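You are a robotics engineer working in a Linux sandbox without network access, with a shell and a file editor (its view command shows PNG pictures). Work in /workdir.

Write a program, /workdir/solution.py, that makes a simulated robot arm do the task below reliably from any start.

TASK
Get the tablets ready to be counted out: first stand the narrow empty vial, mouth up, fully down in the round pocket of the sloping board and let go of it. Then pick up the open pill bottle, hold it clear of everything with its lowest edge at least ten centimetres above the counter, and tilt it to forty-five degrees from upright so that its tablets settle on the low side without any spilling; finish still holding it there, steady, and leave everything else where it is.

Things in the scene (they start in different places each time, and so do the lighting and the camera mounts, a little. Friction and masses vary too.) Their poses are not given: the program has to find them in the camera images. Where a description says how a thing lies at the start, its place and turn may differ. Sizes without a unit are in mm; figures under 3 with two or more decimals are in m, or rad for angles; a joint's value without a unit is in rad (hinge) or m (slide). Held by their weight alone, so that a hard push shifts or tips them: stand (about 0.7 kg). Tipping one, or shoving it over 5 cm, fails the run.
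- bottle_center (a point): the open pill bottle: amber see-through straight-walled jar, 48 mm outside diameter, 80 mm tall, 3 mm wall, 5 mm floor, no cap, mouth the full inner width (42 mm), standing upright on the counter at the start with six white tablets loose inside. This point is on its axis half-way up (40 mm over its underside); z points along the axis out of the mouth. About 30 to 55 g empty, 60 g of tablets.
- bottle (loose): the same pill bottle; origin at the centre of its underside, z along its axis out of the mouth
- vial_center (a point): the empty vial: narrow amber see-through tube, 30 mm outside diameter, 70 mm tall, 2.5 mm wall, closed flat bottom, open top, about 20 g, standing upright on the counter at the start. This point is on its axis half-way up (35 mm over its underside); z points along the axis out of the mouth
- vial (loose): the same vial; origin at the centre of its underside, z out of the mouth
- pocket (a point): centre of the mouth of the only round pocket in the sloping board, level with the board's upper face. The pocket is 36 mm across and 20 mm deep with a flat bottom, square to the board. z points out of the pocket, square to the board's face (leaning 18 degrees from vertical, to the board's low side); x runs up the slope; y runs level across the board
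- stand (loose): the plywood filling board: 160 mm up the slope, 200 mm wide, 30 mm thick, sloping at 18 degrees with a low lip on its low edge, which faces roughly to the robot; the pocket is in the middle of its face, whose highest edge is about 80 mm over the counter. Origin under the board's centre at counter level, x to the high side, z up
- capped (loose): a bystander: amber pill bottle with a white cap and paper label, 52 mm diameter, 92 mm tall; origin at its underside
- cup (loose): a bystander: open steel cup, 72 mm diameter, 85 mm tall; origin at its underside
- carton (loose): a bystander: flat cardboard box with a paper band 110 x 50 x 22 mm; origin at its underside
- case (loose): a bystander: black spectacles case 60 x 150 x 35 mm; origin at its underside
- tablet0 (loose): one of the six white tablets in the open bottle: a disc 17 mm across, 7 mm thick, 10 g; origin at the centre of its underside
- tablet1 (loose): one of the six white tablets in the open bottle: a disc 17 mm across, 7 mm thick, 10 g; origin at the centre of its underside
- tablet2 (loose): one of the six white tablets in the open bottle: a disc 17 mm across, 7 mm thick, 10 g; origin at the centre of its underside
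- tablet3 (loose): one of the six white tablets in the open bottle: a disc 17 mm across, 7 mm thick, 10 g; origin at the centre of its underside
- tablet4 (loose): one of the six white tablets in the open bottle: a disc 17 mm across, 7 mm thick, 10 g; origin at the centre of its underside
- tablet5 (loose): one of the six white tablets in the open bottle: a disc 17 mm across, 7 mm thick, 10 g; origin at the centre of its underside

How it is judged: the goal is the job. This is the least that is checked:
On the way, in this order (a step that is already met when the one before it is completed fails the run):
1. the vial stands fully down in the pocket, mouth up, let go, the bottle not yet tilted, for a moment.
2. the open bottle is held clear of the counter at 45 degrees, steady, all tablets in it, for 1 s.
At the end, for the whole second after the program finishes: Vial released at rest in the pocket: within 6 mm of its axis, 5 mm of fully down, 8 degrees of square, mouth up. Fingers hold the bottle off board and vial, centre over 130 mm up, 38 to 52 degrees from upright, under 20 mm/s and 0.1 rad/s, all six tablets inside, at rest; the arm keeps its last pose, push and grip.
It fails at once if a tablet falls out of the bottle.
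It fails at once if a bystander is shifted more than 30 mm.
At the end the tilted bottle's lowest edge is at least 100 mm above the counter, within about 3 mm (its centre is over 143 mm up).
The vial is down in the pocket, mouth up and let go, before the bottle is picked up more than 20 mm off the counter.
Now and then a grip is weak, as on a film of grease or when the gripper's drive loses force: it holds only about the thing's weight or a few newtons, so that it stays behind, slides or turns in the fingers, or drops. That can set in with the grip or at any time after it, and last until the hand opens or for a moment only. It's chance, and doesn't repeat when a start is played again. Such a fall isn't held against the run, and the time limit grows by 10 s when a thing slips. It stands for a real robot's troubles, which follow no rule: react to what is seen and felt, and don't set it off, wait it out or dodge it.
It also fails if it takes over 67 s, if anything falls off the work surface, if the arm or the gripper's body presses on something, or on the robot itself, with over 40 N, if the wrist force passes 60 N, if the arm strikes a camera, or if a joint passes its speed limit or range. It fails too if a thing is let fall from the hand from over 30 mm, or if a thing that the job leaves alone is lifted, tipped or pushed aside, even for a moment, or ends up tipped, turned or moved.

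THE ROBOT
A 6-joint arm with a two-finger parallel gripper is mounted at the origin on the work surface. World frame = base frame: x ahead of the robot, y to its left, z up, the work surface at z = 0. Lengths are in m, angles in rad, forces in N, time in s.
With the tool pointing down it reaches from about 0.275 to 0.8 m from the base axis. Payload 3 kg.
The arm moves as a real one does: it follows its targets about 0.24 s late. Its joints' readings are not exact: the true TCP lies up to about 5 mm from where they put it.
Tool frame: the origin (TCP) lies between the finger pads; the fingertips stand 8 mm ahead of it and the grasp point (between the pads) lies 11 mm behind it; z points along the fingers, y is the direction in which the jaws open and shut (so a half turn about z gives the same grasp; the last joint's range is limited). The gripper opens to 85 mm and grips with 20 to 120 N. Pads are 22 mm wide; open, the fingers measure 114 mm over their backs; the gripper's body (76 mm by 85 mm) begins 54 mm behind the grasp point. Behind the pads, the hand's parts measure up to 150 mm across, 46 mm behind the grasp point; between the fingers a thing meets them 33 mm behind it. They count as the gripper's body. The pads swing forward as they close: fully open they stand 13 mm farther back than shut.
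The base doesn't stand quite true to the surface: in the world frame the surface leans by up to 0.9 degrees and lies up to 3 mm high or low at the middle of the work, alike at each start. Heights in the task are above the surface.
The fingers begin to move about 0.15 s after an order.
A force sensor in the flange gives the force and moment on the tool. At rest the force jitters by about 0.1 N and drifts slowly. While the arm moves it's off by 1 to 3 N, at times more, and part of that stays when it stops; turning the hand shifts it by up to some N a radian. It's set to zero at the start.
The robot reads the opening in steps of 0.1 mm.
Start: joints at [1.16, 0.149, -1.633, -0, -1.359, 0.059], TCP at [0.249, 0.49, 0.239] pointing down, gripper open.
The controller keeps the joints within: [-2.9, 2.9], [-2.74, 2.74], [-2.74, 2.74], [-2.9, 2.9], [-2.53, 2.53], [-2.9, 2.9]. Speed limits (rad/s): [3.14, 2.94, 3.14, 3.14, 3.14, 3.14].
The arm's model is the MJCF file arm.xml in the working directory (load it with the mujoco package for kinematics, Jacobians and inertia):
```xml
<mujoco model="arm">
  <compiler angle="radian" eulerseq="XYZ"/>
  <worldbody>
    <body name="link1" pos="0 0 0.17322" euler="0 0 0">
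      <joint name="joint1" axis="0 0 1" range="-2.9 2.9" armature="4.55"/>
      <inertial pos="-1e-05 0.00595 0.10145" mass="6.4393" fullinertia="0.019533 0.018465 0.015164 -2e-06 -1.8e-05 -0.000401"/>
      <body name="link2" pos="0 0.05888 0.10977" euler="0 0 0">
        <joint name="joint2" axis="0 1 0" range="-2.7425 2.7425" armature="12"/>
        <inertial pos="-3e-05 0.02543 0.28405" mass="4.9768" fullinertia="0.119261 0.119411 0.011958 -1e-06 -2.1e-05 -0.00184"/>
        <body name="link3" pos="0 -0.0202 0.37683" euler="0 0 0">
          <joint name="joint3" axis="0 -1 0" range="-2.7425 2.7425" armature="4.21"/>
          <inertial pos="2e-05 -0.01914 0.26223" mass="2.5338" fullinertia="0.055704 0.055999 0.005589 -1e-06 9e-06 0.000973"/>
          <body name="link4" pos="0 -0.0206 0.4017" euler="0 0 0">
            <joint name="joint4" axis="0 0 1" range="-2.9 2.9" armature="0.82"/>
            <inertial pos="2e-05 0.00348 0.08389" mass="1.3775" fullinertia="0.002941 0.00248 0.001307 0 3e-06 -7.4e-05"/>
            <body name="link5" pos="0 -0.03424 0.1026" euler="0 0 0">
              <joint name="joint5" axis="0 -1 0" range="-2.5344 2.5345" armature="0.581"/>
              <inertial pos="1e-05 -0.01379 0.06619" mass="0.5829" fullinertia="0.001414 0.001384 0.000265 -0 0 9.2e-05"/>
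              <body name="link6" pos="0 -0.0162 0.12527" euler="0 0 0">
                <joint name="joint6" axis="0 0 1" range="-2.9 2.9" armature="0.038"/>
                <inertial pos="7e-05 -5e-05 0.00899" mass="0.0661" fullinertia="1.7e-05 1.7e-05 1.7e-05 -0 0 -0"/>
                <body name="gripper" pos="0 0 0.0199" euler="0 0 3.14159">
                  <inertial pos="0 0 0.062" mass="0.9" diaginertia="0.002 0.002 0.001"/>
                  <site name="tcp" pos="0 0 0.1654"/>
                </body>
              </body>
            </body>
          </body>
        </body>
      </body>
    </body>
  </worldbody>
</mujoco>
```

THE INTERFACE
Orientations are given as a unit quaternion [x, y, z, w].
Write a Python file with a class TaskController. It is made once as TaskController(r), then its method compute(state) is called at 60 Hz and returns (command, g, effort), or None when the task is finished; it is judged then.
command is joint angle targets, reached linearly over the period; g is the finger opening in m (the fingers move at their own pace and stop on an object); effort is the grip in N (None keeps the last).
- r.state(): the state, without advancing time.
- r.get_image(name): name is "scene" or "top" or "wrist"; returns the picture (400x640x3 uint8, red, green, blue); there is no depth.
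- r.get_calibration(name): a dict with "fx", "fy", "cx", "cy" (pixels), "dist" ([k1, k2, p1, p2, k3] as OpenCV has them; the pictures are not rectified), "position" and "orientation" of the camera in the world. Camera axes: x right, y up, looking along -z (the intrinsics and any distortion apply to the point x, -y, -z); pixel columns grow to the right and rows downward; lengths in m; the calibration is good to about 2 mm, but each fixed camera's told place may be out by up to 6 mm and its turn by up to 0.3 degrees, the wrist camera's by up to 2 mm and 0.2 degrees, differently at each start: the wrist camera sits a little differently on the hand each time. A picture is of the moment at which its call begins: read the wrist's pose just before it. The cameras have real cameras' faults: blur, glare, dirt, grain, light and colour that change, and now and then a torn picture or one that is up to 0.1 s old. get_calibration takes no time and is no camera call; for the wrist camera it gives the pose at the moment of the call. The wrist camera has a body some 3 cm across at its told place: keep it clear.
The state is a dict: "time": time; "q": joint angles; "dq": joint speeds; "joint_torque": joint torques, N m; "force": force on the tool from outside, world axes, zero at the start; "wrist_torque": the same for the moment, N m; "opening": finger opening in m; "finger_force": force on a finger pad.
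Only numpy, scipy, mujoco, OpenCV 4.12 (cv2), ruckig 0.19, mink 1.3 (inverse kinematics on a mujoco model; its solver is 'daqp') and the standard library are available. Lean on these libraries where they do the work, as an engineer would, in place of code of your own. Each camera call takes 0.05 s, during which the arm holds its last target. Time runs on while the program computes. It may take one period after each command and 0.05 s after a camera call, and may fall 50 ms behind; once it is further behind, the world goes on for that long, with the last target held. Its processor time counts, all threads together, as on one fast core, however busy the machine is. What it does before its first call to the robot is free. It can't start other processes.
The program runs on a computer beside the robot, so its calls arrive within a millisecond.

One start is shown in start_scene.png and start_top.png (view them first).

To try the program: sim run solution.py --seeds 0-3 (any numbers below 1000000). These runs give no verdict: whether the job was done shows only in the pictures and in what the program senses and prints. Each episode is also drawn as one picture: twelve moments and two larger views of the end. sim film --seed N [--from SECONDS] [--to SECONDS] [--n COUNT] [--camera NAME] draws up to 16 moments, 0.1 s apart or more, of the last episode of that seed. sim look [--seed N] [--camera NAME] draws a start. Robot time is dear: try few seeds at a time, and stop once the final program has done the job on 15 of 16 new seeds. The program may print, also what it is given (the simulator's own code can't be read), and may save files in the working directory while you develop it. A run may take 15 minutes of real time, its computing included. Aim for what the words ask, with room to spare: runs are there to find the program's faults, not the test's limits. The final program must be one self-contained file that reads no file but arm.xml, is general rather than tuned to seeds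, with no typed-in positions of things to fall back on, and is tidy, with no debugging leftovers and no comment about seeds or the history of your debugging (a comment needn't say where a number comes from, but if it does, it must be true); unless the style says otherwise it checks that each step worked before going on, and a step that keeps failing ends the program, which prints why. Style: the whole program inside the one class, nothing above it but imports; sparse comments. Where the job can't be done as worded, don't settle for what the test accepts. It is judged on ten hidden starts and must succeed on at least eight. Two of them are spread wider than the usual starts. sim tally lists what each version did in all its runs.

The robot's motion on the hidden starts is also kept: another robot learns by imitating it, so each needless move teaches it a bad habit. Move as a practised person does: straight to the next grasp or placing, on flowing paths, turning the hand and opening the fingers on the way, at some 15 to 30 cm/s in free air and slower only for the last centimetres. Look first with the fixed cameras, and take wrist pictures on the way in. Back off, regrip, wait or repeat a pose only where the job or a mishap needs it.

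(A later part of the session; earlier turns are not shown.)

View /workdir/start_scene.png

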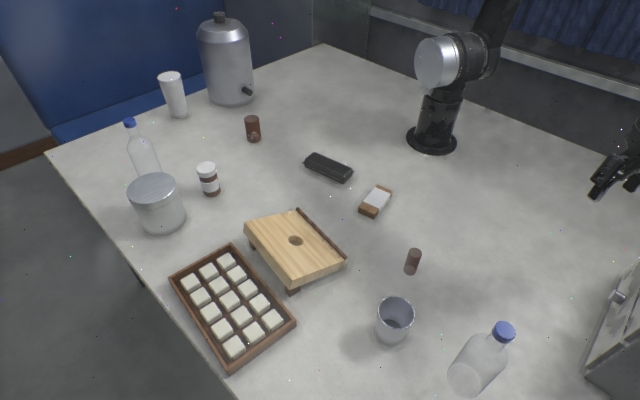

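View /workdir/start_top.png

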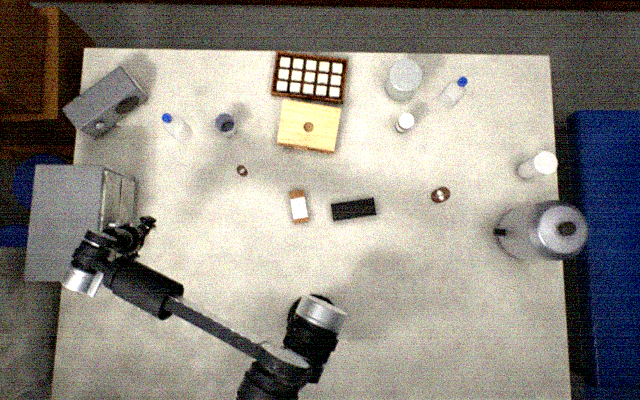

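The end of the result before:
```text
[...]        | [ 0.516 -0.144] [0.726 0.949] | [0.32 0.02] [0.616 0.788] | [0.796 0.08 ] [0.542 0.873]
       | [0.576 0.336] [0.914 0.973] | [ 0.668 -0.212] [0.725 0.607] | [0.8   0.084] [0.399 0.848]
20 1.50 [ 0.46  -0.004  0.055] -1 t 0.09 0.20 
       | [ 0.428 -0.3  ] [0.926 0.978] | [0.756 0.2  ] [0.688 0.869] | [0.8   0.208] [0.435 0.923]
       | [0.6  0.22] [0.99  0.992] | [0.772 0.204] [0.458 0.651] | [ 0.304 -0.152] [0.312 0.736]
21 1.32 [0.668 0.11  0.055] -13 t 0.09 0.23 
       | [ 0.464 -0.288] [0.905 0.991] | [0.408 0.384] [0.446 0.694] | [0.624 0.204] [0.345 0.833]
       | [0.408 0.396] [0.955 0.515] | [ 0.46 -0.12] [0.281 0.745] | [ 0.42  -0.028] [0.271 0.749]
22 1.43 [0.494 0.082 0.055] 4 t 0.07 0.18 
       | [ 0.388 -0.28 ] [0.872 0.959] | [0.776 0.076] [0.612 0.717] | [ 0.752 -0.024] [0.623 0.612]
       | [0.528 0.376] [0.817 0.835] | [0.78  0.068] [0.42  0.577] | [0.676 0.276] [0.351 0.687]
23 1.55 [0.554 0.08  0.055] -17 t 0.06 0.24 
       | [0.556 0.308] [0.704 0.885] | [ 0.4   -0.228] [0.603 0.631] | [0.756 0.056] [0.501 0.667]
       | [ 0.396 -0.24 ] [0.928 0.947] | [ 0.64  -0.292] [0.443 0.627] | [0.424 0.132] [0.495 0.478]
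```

```bash
cd /workdir; cat > dev/proto_body.py <<'E'
import mink, mujoco, ruckig, pickle, time
class TaskController(P):
    DT=1/60
    def __init__(self, r):
        self.r=r
        self.model=mujoco.MjModel.from_xml_path("arm.xml"); self.data=mujoco.MjData(self.model)
        self.config=mink.Configuration(self.model)
        self.task=mink.FrameTask("tcp","site",1.0,0.3,lm_damping=1e-3)
        self.limits=[mink.ConfigurationLimit(self.model)]
        self.strokes=[]; self.grip=0.085; self.effort=40; self.script=None; self.log=[]; self.frames=[]
    def rot(self,pose):
        return (Rotation.from_rotvec([pose[3],pose[4],0])*Rotation.from_euler("z",pose[5])).as_matrix()*[1,-1,-1]
    def tool(self,q):
        self.data.qpos[:]=q; mujoco.mj_kinematics(self.model,self.data)
        return self.data.site_xpos[0].copy(), self.data.site_xmat[0].reshape(3,3).copy()
    def move(self,pose,speed=0.28,accel=0.8):
        d=np.array(pose)-self.goal
        L=max(np.linalg.norm(d[:3]),0.22*np.linalg.norm(d[3:]),1e-6)
        i=ruckig.InputParameter(1); i.target_position=[1.0]; i.max_velocity=[speed/L]; i.max_acceleration=[accel/L]; i.max_jerk=[6*accel/L]
        tr=ruckig.Trajectory(1); ruckig.Ruckig(1).calculate(i,tr)
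        self.strokes.append((self.state['time'],tr,d)); self.goal=np.array(pose,float)
        return tr.duration
    def target(self,t):
        self.strokes=[s for s in self.strokes if t-s[0]<s[1].duration]
        return self.goal-sum((d*(1-tr.at_time(t-t0)[0][0]) for t0,tr,d in self.strokes),np.zeros(6))
    def compute(self,state):
        self.state=state
        if self.script is None:
            p,R=self.tool(state['q']); self.goal=np.r_[p,0,0,np.arctan2(R[1,0],R[0,0])]; self.config.update(state['q']); self.script=self.run()
        try: next(self.script)
        except StopIteration:
            pickle.dump((self.log,self.frames),open('/workdir/data/proto_%d.pkl'%self.tag,'wb')); print(self.tag); return None
        t=self.r.state()['time']
        pose=self.target(t+self.DT)
        self.task.set_target(mink.SE3.from_rotation_and_translation(mink.SO3.from_matrix(self.rot(pose)),pose[:3]))
        for _ in range(2):
            self.config.integrate_inplace(mink.solve_ik(self.config,[self.task],self.DT,"daqp",limits=self.limits),self.DT)
        self.log.append((state,pose,self.config.q.copy(),t,self.grip))
        return self.config.q.copy(),self.grip,self.effort
    def snap(self,n,tag=''):
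        st=self.r.state(); c=self.r.get_calibration(n); im=self.r.get_image(n); self.frames.append((n,tag,st,c,im)); return c,im
    def wait(self,T,tag=None):
        t=self.state['time']; last=t
        while self.state['time']<t+T:
            if tag and self.state['time']-last>0.3: self.snap('wrist',tag); last=self.state['time']
            yield
    def run(self):
        V=[self.make_view(*self.snap(n)) for n in('scene','top')]
        self.tag=int(V[0].img.sum())%100000
        _,pk,by=self.find_board(V); c=self.candidates(V); pos=[]
        for size in (self.VIAL,self.BOTTLE):
            sc=self.amber_score(V,c,size); pos.append(c[(sc[0]+.6*sc[1]).argmax()])
        print(pk,by,pos); self.frames.append(('info',pk,by,pos,None))
        yield
        yield
        v,b=pos; y=np.arctan2(v[1],v[0]); self.grip=0.065
        yield from self.wait(self.move([v[0],v[1],0.14,0,0,y])+.4,'tovial')
        yield from self.wait(self.move([v[0],v[1],0.042,0,0,y],.12)+.5,'downvial')
        self.grip=0
        yield from self.wait(1.0,'close')
        yield from self.wait(self.move([v[0],v[1],0.17,0,0,y],.2),'lift')
        F=self.board_frame(by); n=F[:,2]; tilt=-self.SLOPE*F[:,1]
        yield from self.wait(self.move([*(pk+n*(.042+.035)),tilt[0],tilt[1],by])+.7,'carry')
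        self.snap('scene','hover')
        f0=self.state['force'].copy(); T=self.move([*(pk+n*(.042-.025)),tilt[0],tilt[1],by],.02); t=self.state['time']
        while self.state['time']<t+T+.4 and (self.state['force']-f0)@n<5: yield
        self.goal=self.target(self.state['time']); self.strokes=[]
        self.goal[:3]=self.tool(self.state['q'])[0]
        yield from self.wait(.6,'in')
        self.grip=0.06
        yield from self.wait(.7,'open')
        yield from self.wait(self.move([*(pk+n*(.11)),tilt[0],tilt[1],by],.2),'out')
        y=np.arctan2(b[1],b[0]); self.grip=0.085
        yield from self.wait(self.move([b[0],b[1],0.15,0,0,y])+.4,'tobottle')
        yield from self.wait(self.move([b[0],b[1],0.047,0,0,y],.12)+.5,'downbottle')
        self.grip=0
        yield from self.wait(1.0,'closeb')
        yield from self.wait(self.move([b[0],b[1],0.19,0,0,y],.2),'liftb')
        s=np.sign(b[1])*np.pi/4
        yield from self.wait(self.move([b[0],b[1],0.19,s*np.cos(y),s*np.sin(y),y],.2)+1.5,'tilt')
        self.snap('scene','end')
E
cat dev/per.py dev/proto_body.py > dev/proto.py; sim run dev/proto.py --seeds 3-4
```

```text
seed 3: ran (23.66 s, 0.57 s of it while the program computed)
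  peaks (forces smoothed over 0.04 s; joint_speed as a share of its limit): {'wrist_N': 20.41, 'joint_speed': 0.28}
  printed:
    [0.592  0.088  0.0553] 0.016307464689545914 [array([0.372, 0.396, 0.   ]), array([ 0.412, -0.396,  0.   ])]
    2319
seed 4: ran (23.71 s, 0.23 s of it while the program computed)
  peaks (forces smoothed over 0.04 s; joint_speed as a share of its limit): {'wrist_N': 22.37, 'joint_speed': 0.28}
  printed:
    [0.588  0.038  0.0553] -0.26453117515764124 [array([0.416, 0.216, 0.   ]), array([ 0.516, -0.192,  0.   ])]
    20939
seed 3 drawn, picture: /workdir/pics/film_26_3.png
seed 4 drawn, picture: /workdir/pics/film_26_4.png
2 run
```

View /workdir/pics/film_26_3.png

```bash
cd /workdir; python -c "import matplotlib; print(matplotlib.__version__)"; cat > dev/wm.py <<'E'
import pickle,cv2,numpy as np,sys
log,fr=pickle.load(open('data/proto_%s.pkl'%sys.argv[1],'rb'))
ims=[]
for i,f in enumerate(fr):
    if f[0]=='wrist':
        im=f[4][40:400,140:500].copy(); cv2.putText(im,'%d %s %.1f'%(i,f[1],f[2]['time']),(5,15),0,.5,(255,255,0),1); ims.append(im)
ims=ims[3::2]
while len(ims)%6: ims.append(ims[0]*0)
cv2.imwrite('pics/wm%s.png'%sys.argv[1],np.vstack([np.hstack(ims[i:i+6]) for i in range(0,len(ims),6)])[...,::-1])
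E
python dev/wm.py 2319; python dev/wm.py 20939
```

View /workdir/pics/wm2319.png

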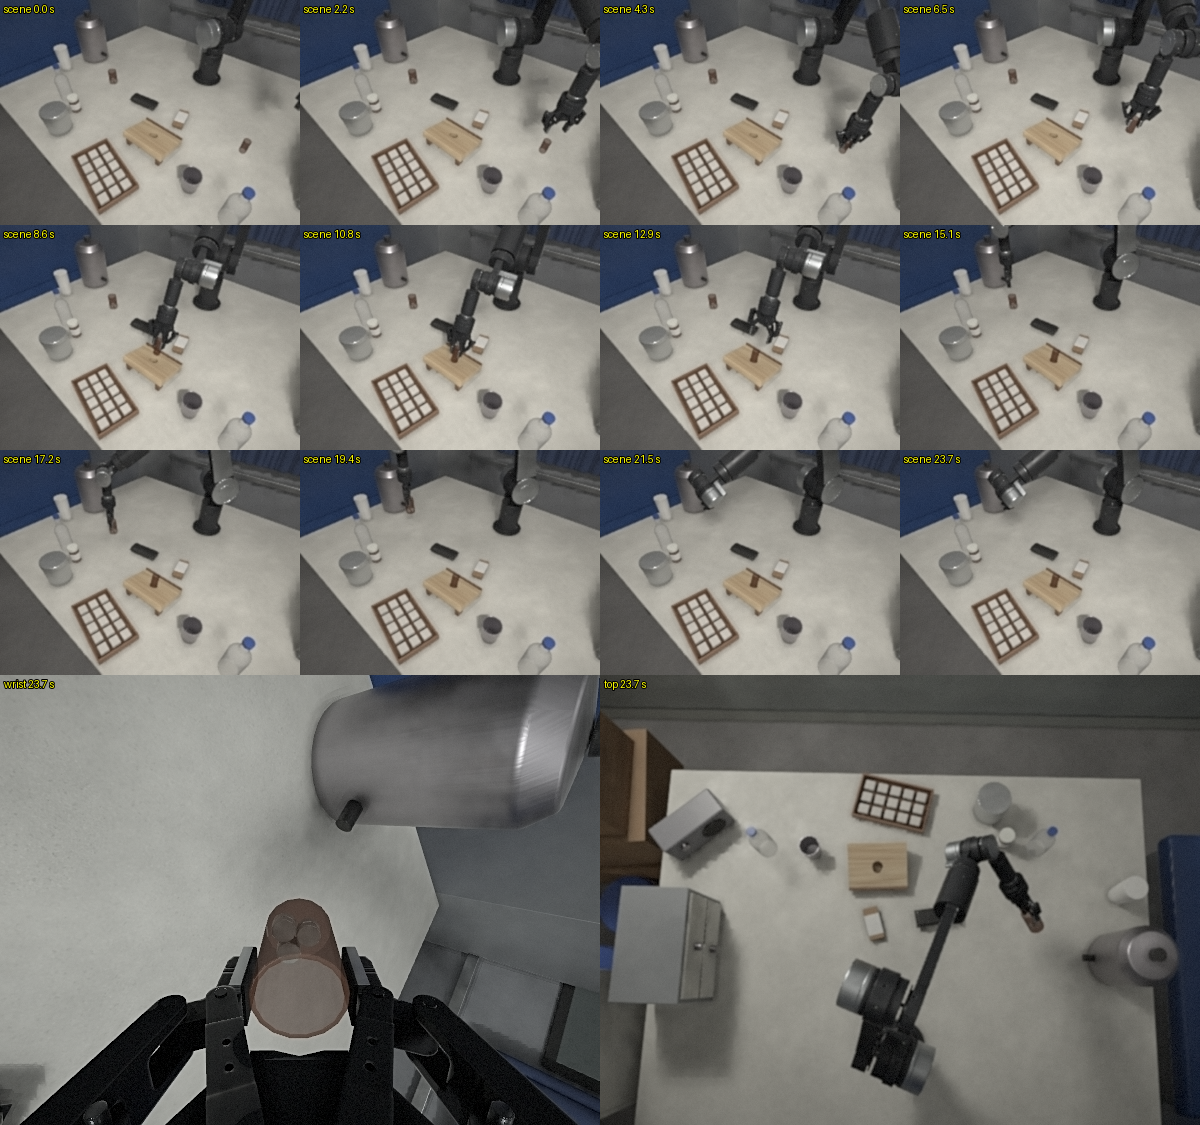

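```text
Traceback (most recent call last):
  File "<string>", line 1, in <module>
    import matplotlib; print(matplotlib.__version__)
    ^^^^^^^^^^^^^^^^^
ModuleNotFoundError: No module named 'matplotlib'
```

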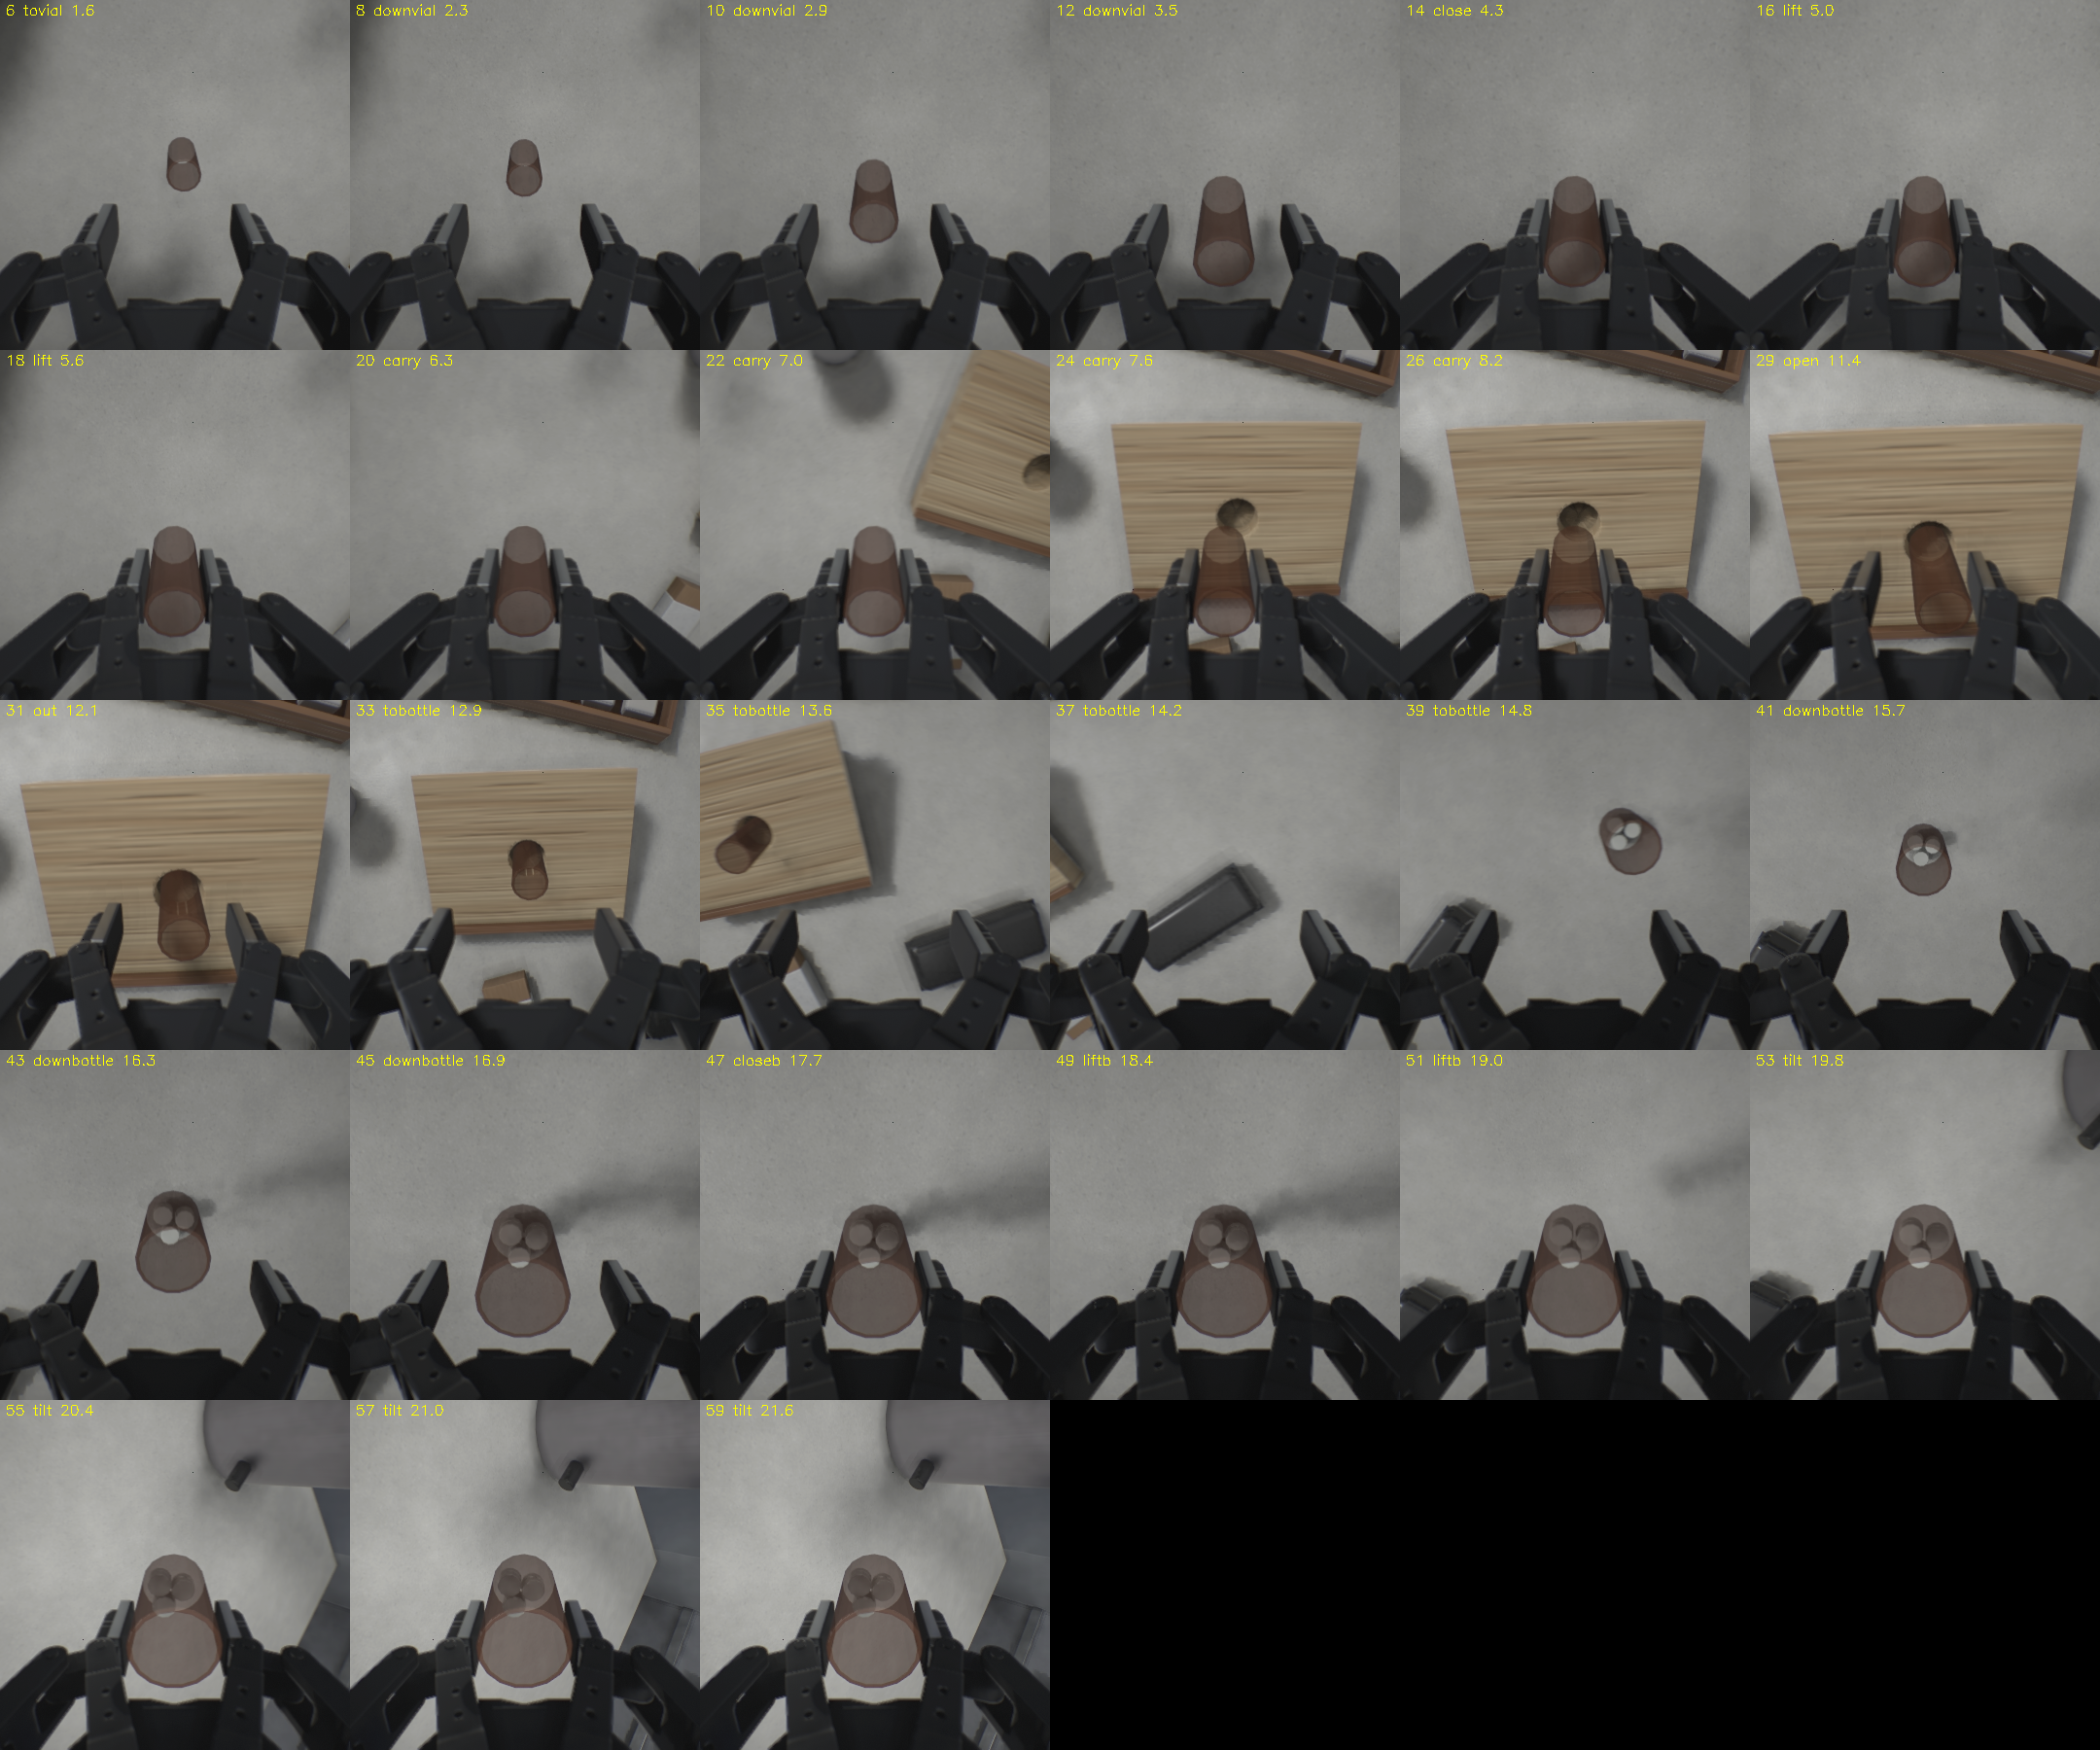

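```bash
cd /workdir; cat > dev/dyn.py <<'E'
import pickle,numpy as np,mujoco,sys
np.set_printoptions(precision=2,suppress=True,linewidth=200)
M=mujoco.MjModel.from_xml_path('arm.xml');D=mujoco.MjData(M)
def fk(q):
    D.qpos[:]=q;mujoco.mj_kinematics(M,D);return D.site_xpos[0].copy()
log,fr=pickle.load(open('data/proto_%s.pkl'%sys.argv[1],'rb'))
last=-1
for st,pose,q,t,g in log:
    T=st['time']
    if T-last>(0.045 if 9.7<T<10.7 or 3.7<T<4.6 else .25):
        last=T; print('%.2f'%T,pose[:3]*1e3,(fk(st['q'])-pose[:3])*1e3,st['force'],'%.1f %.1f %.1f'%(g*1e3,st['opening']*1e3,st['finger_force']))
t=np.array([l[3] for l in log]);qc=np.array([l[2] for l in log]);ts=np.array([l[0]['time'] for l in log]);qm=np.array([l[0]['q'] for l in log])
from scipy.signal import lfilter
from scipy.optimize import least_squares
g=np.arange(0,t[-1],.002)
for j in range(6):
    u=qc[np.clip(np.searchsorted(t,g)-1,0,None),j]
    def res(p):
        y=u-u[0]
        for tau in p[1:]:
            a=np.exp(-.002/tau); y=lfilter([1-a],[1,-a],y)
        return np.interp(ts-p[0],g,y)+u[0]-qm[:,j]
    r=least_squares(res,[.1,.05,.08],bounds=(.001,1)); print(j,r.x*1e3,r.fun.std()*1e3)
E
python dev/dyn.py 20939
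```

View /workdir/pics/wm20939.png

```text
0.00 [248.85 490.21 238.75] [0. 0. 0.] [0. 0. 0.] 85.0 85.4 0.0
0.34 [248.85 490.21 238.75] [ 0. -0.  0.] [ 0.3  -0.22 -0.11] 85.0 85.4 0.0
0.61 [256.   478.49 234.52] [-7.15 11.73  4.22] [ 0.09 -0.08 -0.11] 65.0 72.8 0.0
0.88 [287.17 427.36 216.11] [-29.18  46.92  16.54] [0.67 1.98 0.21] 65.0 65.0 0.0
1.14 [324.32 366.41 194.17] [-35.22  57.89  20.76] [-0.56  2.01  0.08] 65.0 65.0 0.0
1.41 [361.45 305.49 172.23] [-35.41  58.95  21.18] [ 1.01  0.77 -0.41] 65.0 65.0 0.0
1.68 [397.66 246.09 150.84] [-34.14  57.5   20.71] [-0.29  2.01  0.49] 65.0 65.0 0.0
1.98 [415.77 216.38 140.14] [-14.34  26.57  13.47] [0.83 1.47 0.24] 65.0 65.0 0.0
2.29 [416. 216. 140.] [-1.06  2.59  2.5 ] [-0.67  2.38 -0.12] 65.0 65.0 0.0
2.56 [416.  216.  139.2] [-0.18  0.54  1.24] [-0.19  1.96  0.13] 65.0 65.0 0.0
2.86 [416.   216.   110.98] [ 0.28  0.34 23.55] [-0.13  1.35  0.38] 65.0 65.0 0.0
3.17 [416.   216.    72.97] [ 0.01  0.03 29.25] [0.14 2.02 0.44] 65.0 65.0 0.0
3.48 [416.   216.    43.26] [ 0.17  0.11 23.71] [ 0.39  1.72 -0.13] 65.0 65.0 0.0
3.71 [416. 216.  42.] [-0.26 -0.15  4.94] [-0.1   2.01  0.31] 65.0 65.0 0.0
3.79 [416. 216.  42.] [-0.23 -0.13  2.34] [-0.14  2.24  0.04] 65.0 65.0 0.0
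3.84 [416. 216.  42.] [-0.11 -0.05  1.6 ] [-0.5   2.07  0.64] 65.0 65.0 0.0
3.89 [416. 216.  42.] [0.02 0.03 1.18] [0.12 1.85 0.31] 65.0 65.0 0.0
3.94 [416. 216.  42.] [0.12 0.08 0.92] [0.03 1.88 0.22] 65.0 65.0 0.0
3.99 [416. 216.  42.] [0.16 0.11 0.74] [-0.14  1.98  0.09] 65.0 65.0 0.0
4.09 [416. 216.  42.] [0.15 0.1  0.47] [-0.14  1.83  0.26] 65.0 65.0 0.0
4.14 [416. 216.  42.] [0.13 0.09 0.36] [0.03 1.92 0.53] 0.0 65.0 0.0
4.19 [416. 216.  42.] [0.1  0.08 0.27] [-0.14  1.26  0.07] 0.0 65.0 0.0
4.24 [416. 216.  42.] [0.09 0.07 0.21] [-0.03  1.55  0.28] 0.0 65.0 0.0
4.29 [416. 216.  42.] [0.06 0.05 0.15] [ 0.09  1.57 -0.07] 0.0 61.5 0.0
4.34 [416. 216.  42.] [0.05 0.04 0.12] [0.19 1.86 0.2 ] 0.0 54.3 0.0
4.39 [416. 216.  42.] [0.03 0.03 0.08] [-0.02  1.87  0.1 ] 0.0 46.9 0.0
4.49 [416. 216.  42.] [0.02 0.02 0.04] [0.13 2.09 0.09] 0.0 31.7 0.0
4.54 [416. 216.  42.] [0.19 0.09 0.18] [-0.05  1.7  15.77] 0.0 28.7 40.2
4.59 [416. 216.  42.] [0.21 0.12 0.18] [ 0.01  1.43 15.24] 0.0 28.7 40.1
4.86 [416. 216.  42.] [0.21 0.11 0.18] [-0.17  1.   15.5 ] 0.0 28.7 40.1
5.12 [416. 216.  42.] [0.21 0.11 0.17] [-0.22  1.46 15.34] 0.0 28.7 40.1
5.39 [416.  216.   58.9] [  0.21   0.11 -16.72] [-0.64  1.35 15.57] 0.0 28.7 40.1
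5.66 [416.   216.   110.33] [ -4.82  -2.93 -53.1 ] [-0.55  2.6  -1.52] 0.0 28.7 39.4
5.92 [416.   216.   159.26] [ -2.31  -1.4  -51.96] [-0.34  0.95 -1.27] 0.0 28.7 39.4
6.19 [416. 216. 170.] [ -1.57  -0.93 -17.93] [-0.51  1.85  0.07] 0.0 28.7 39.4
6.46 [426.91 203.43 166.97] [-11.04  11.96  -0.21] [-0.67  1.7  -0.38] 0.0 28.7 39.4
6.72 [468.64 155.32 155.35] [-35.29  44.75  13.2 ] [-0.67  3.58 -0.05] 0.0 28.7 39.4
6.99 [516.79  99.83 141.96] [-42.06  55.18  20.31] [0.85 3.34 0.18] 0.0 28.7 39.4
7.26 [556.48  54.08 130.91] [-33.51  45.87  18.76] [ 0.15  3.05 -0.43] 0.0 28.7 39.4
7.53 [565.03  44.22 128.53] [-7.1  13.69 11.28] [ 0.93  2.88 -0.77] 0.0 28.7 39.4
7.84 [565.03  44.22 128.53] [-0.03  1.13  2.34] [ 1.16  3.84 -1.13] 0.0 28.7 39.4
8.16 [565.03  44.22 128.53] [0.08 0.27 0.41] [ 1.    4.19 -1.21] 0.0 28.7 39.4
8.43 [565.84  44.   125.96] [-0.75  0.28  2.61] [ 0.47  4.36 -0.75] 0.0 28.7 39.4
8.69 [567.43  43.57 120.88] [-1.37  0.4   4.53] [ 1.17  3.6  -0.89] 0.0 28.7 39.4
8.96 [569.02  43.14 115.81] [-1.51  0.38  4.6 ] [ 0.72  3.2  -0.43] 0.0 28.7 39.4
9.22 [570.61  42.71 110.74] [-1.63  0.36  4.55] [0.89 3.31 0.31] 0.0 28.7 39.4
9.49 [572.2   42.28 105.67] [-1.83  0.32  4.36] [ 0.43  3.63 -0.15] 0.0 28.7 39.4
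9.71 [573.5   41.93 101.55] [-2.05  0.28  4.15] [ 0.72  3.07 -0.38] 0.0 28.7 39.4
9.76 [573.79  41.85 100.59] [-2.12  0.27  4.09] [ 0.53  3.14 -1.03] 0.0 28.7 39.4
9.81 [574.09  41.77  99.64] [-2.18  0.26  4.03] [ 1.25  2.9  -0.75] 0.0 28.7 39.4
9.86 [574.39  41.69  98.69] [-2.25  0.24  3.97] [ 0.72  3.04 -0.43] 0.0 28.7 39.4
9.91 [574.69  41.61  97.74] [-2.31  0.23  3.91] [ 0.2   3.31 -0.63] 0.0 28.7 39.4
9.96 [574.99  41.52  96.79] [-2.39  0.21  3.84] [ 0.45  3.08 -0.58] 0.0 28.7 39.4
10.01 [575.29  41.44  95.84] [-2.47  0.2   3.77] [ 0.5   3.41 -0.5 ] 0.0 28.7 39.4
10.06 [575.58  41.36  94.89] [-2.56  0.18  3.69] [ 0.16  3.84 -1.01] 0.0 28.7 39.4
10.11 [575.88  41.28  93.94] [-2.63  0.16  3.62] [ 0.48  3.62 -1.11] 0.0 28.7 39.4
10.16 [576.18  41.2   92.99] [-2.71  0.15  3.54] [ 0.17  3.7  -0.56] 0.0 28.7 39.4
10.21 [576.48  41.12  92.04] [-2.81  0.13  3.46] [ 0.74  3.98 -0.38] 0.0 28.7 39.4
10.26 [576.78  41.04  91.08] [-2.9   0.11  3.38] [-0.01  3.51 -0.54] 0.0 28.7 39.4
10.31 [577.08  40.96  90.13] [-3.    0.09  3.29] [ 0.36  3.38 -0.53] 0.0 28.7 39.4
10.36 [577.37  40.88  89.18] [-3.1   0.07  3.2 ] [ 0.4   3.4  -1.12] 0.0 28.7 39.4
10.41 [577.67  40.8   88.23] [-3.2   0.05  3.11] [-0.56  3.39 -0.92] 0.0 28.7 39.4
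10.46 [577.97  40.72  87.28] [-3.09  0.07  3.21] [-0.27  3.42 -0.57] 0.0 28.7 39.4
10.51 [578.27  40.64  86.33] [-2.65  0.16  3.62] [-0.3   3.49 -0.5 ] 0.0 28.7 39.4
10.56 [578.57  40.56  85.38] [-2.21  0.25  4.02] [ 0.65  3.44 -1.  ] 0.0 28.7 39.4
10.61 [578.87  40.47  84.43] [-1.92  0.3   4.3 ] [ 0.15  4.03 -0.27] 0.0 28.7 39.4
10.66 [579.16  40.39  83.48] [-1.78  0.34  4.43] [ 0.29  3.6  -0.71] 0.0 28.7 39.4
10.93 [580.75  39.96  78.4 ] [-1.57  0.38  4.62] [ 0.2   3.98 -1.01] 0.0 28.7 39.4
11.19 [582.35  39.53  73.33] [-1.49  0.39  4.7 ] [ 0.35  3.54 -0.7 ] 0.0 28.7 39.4
11.46 [582.93  39.37  71.47] [-0.56  0.13  1.67] [ 0.3   3.78 -0.46] 0.0 28.7 39.4
11.72 [582.93  39.37  71.47] [-0.07  0.    0.18] [ 0.6   3.83 -0.82] 0.0 28.7 39.4
11.99 [582.91  39.38  71.63] [ 0.04  0.01 -0.03] [ 0.43  3.7  -0.81] 0.0 28.7 39.4
12.26 [582.91  39.38  71.63] [ 0.05  0.01 -0.02] [ 0.69  4.27 -0.66] 0.0 28.7 39.4
12.53 [582.91  39.38  71.63] [ 0.04  0.01 -0.02] [ 0.72  3.76 -0.67] 60.0 28.7 39.4
12.79 [582.91  39.38  71.63] [ 0.05  0.01 -0.02] [ 0.83  3.83 -0.36] 60.0 59.9 0.0
13.06 [582.91  39.38  71.63] [ 0.05  0.01 -0.02] [ 0.2   3.6  -0.78] 60.0 60.1 0.0
13.32 [578.62  40.54  85.29] [  4.34  -1.16 -13.68] [ 0.36  3.72 -0.39] 60.0 60.1 0.0
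13.59 [563.58  44.62 133.2 ] [ 15.96  -7.68 -43.22] [ 0.33  3.67 -1.55] 60.0 60.1 0.0
13.86 [555.32  46.85 159.51] [ 13.5   -6.77 -22.23] [ 0.76  2.85 -1.18] 60.0 60.1 0.0
14.12 [554.39  42.03 159.71] [ 4.06  2.76 -1.51] [ 0.18  3.92 -0.84] 85.0 61.4 0.0
14.39 [546.47  -6.28 157.71] [ 5.56 47.01 -0.48] [ 0.47  5.23 -0.77] 85.0 85.0 0.0
14.66 [534.43 -79.65 154.66] [ 8.53 69.99  3.19] [1.07 3.45 0.05] 85.0 85.0 0.0
14.94 [ 521.91 -155.96  151.5 ] [10.   71.91  3.96] [ 0.3   3.48 -1.26] 85.0 85.0 0.0
15.24 [ 516.07 -191.57  150.02] [ 4.25 34.12  2.58] [ 1.14  2.24 -0.46] 85.0 85.0 0.0
15.56 [ 516. -192.  150.] [0.04 4.12 0.34] [ 1.07  3.04 -0.24] 85.0 85.0 0.0
15.82 [ 516.  -192.   149.2] [-0.11  0.79  0.89] [0.62 3.8  0.4 ] 85.0 85.0 0.0
16.12 [ 516.   -192.    120.98] [ 0.39  0.02 25.63] [ 0.32  4.01 -0.29] 85.0 85.0 0.0
16.43 [ 516.   -192.     84.98] [ 0.71 -0.21 30.25] [0.51 3.68 0.5 ] 85.0 85.0 0.0
16.73 [ 516.   -192.     51.25] [ 0.32 -0.1  27.86] [ 1.04  3.33 -0.58] 85.0 85.0 0.0
17.02 [ 516. -192.   47.] [-0.28  0.08  4.51] [0.96 3.84 0.05] 85.0 85.0 0.0
17.34 [ 516. -192.   47.] [ 0.2  -0.06  0.65] [0.44 3.7  0.28] 85.0 85.0 0.0
17.61 [ 516. -192.   47.] [ 0.07 -0.02  0.15] [1.15 3.55 0.61] 0.0 81.6 0.0
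17.88 [ 516. -192.   47.] [ 0.25 -0.14  0.28] [ 0.27  1.52 24.88] 0.0 47.8 41.4
18.14 [ 516. -192.   47.] [ 0.27 -0.15  0.29] [-0.34  2.05 22.56] 0.0 47.8 41.1
18.41 [ 516. -192.   47.] [ 0.27 -0.15  0.29] [-0.04  1.93 22.94] 0.0 47.8 41.1
18.68 [ 516.   -192.     61.37] [  0.27  -0.15 -14.08] [-0.08  1.95 22.83] 0.0 47.8 41.1
18.94 [ 516.   -192.    112.01] [ -5.39   1.65 -53.97] [ 0.45  2.97 -2.31] 0.0 47.7 41.3
19.21 [ 516.   -192.    164.84] [ -2.18   0.67 -55.58] [ 0.46  3.33 -1.38] 0.0 47.7 41.3
19.48 [ 516.   -192.    189.78] [ -1.54   0.47 -29.99] [ 1.04  3.43 -1.23] 0.0 47.7 41.3
19.74 [ 516. -192.  190.] [-0.31  0.1  -4.81] [ 0.54  3.36 -1.1 ] 0.0 47.7 41.3
20.01 [ 516. -192.  190.] [-0.56 -3.46  0.11] [ 1.47  2.86 -1.95] 0.0 47.7 41.3
20.27 [ 516. -192.  190.] [ 1.95 -3.96  7.54] [ 1.07  3.95 -0.78] 0.0 47.7 41.3
20.54 [ 516. -192.  190.] [ 1.28 -3.51  6.34] [ 0.84  3.32 -1.62] 0.0 47.7 41.3
20.84 [ 516. -192.  190.] [ 0.28 -2.81  4.12] [ 1.48  4.26 -1.73] 0.0 47.7 41.3
21.14 [ 516. -192.  190.] [ 0.77 -1.1   2.22] [ 0.31  4.16 -1.66] 0.0 47.7 41.3
21.44 [ 516. -192.  190.] [ 1.07 -0.07  1.2 ] [ 0.69  3.85 -1.73] 0.0 47.7 41.3
21.74 [ 516. -192.  190.] [0.11 0.02 0.12] [ 0.84  4.67 -1.3 ] 0.0 47.7 41.3
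22.04 [ 516. -192.  190.] [0.04 0.01 0.03] [ 1.11  4.52 -1.51] 0.0 47.7 41.3
0 [ 98.44  34.67 123.41] 1.8742313865786844
1 [137.47  14.21 117.3 ] 2.835398356227684
2 [110.66  34.17 119.2 ] 3.0816679298356755
3 [ 97.21  22.16 135.12] 0.9800676712862393
4 [100.81  24.48 126.67] 1.2882475690983846
5 [ 62.65  58.5  125.46] 0.7167682534672823
```

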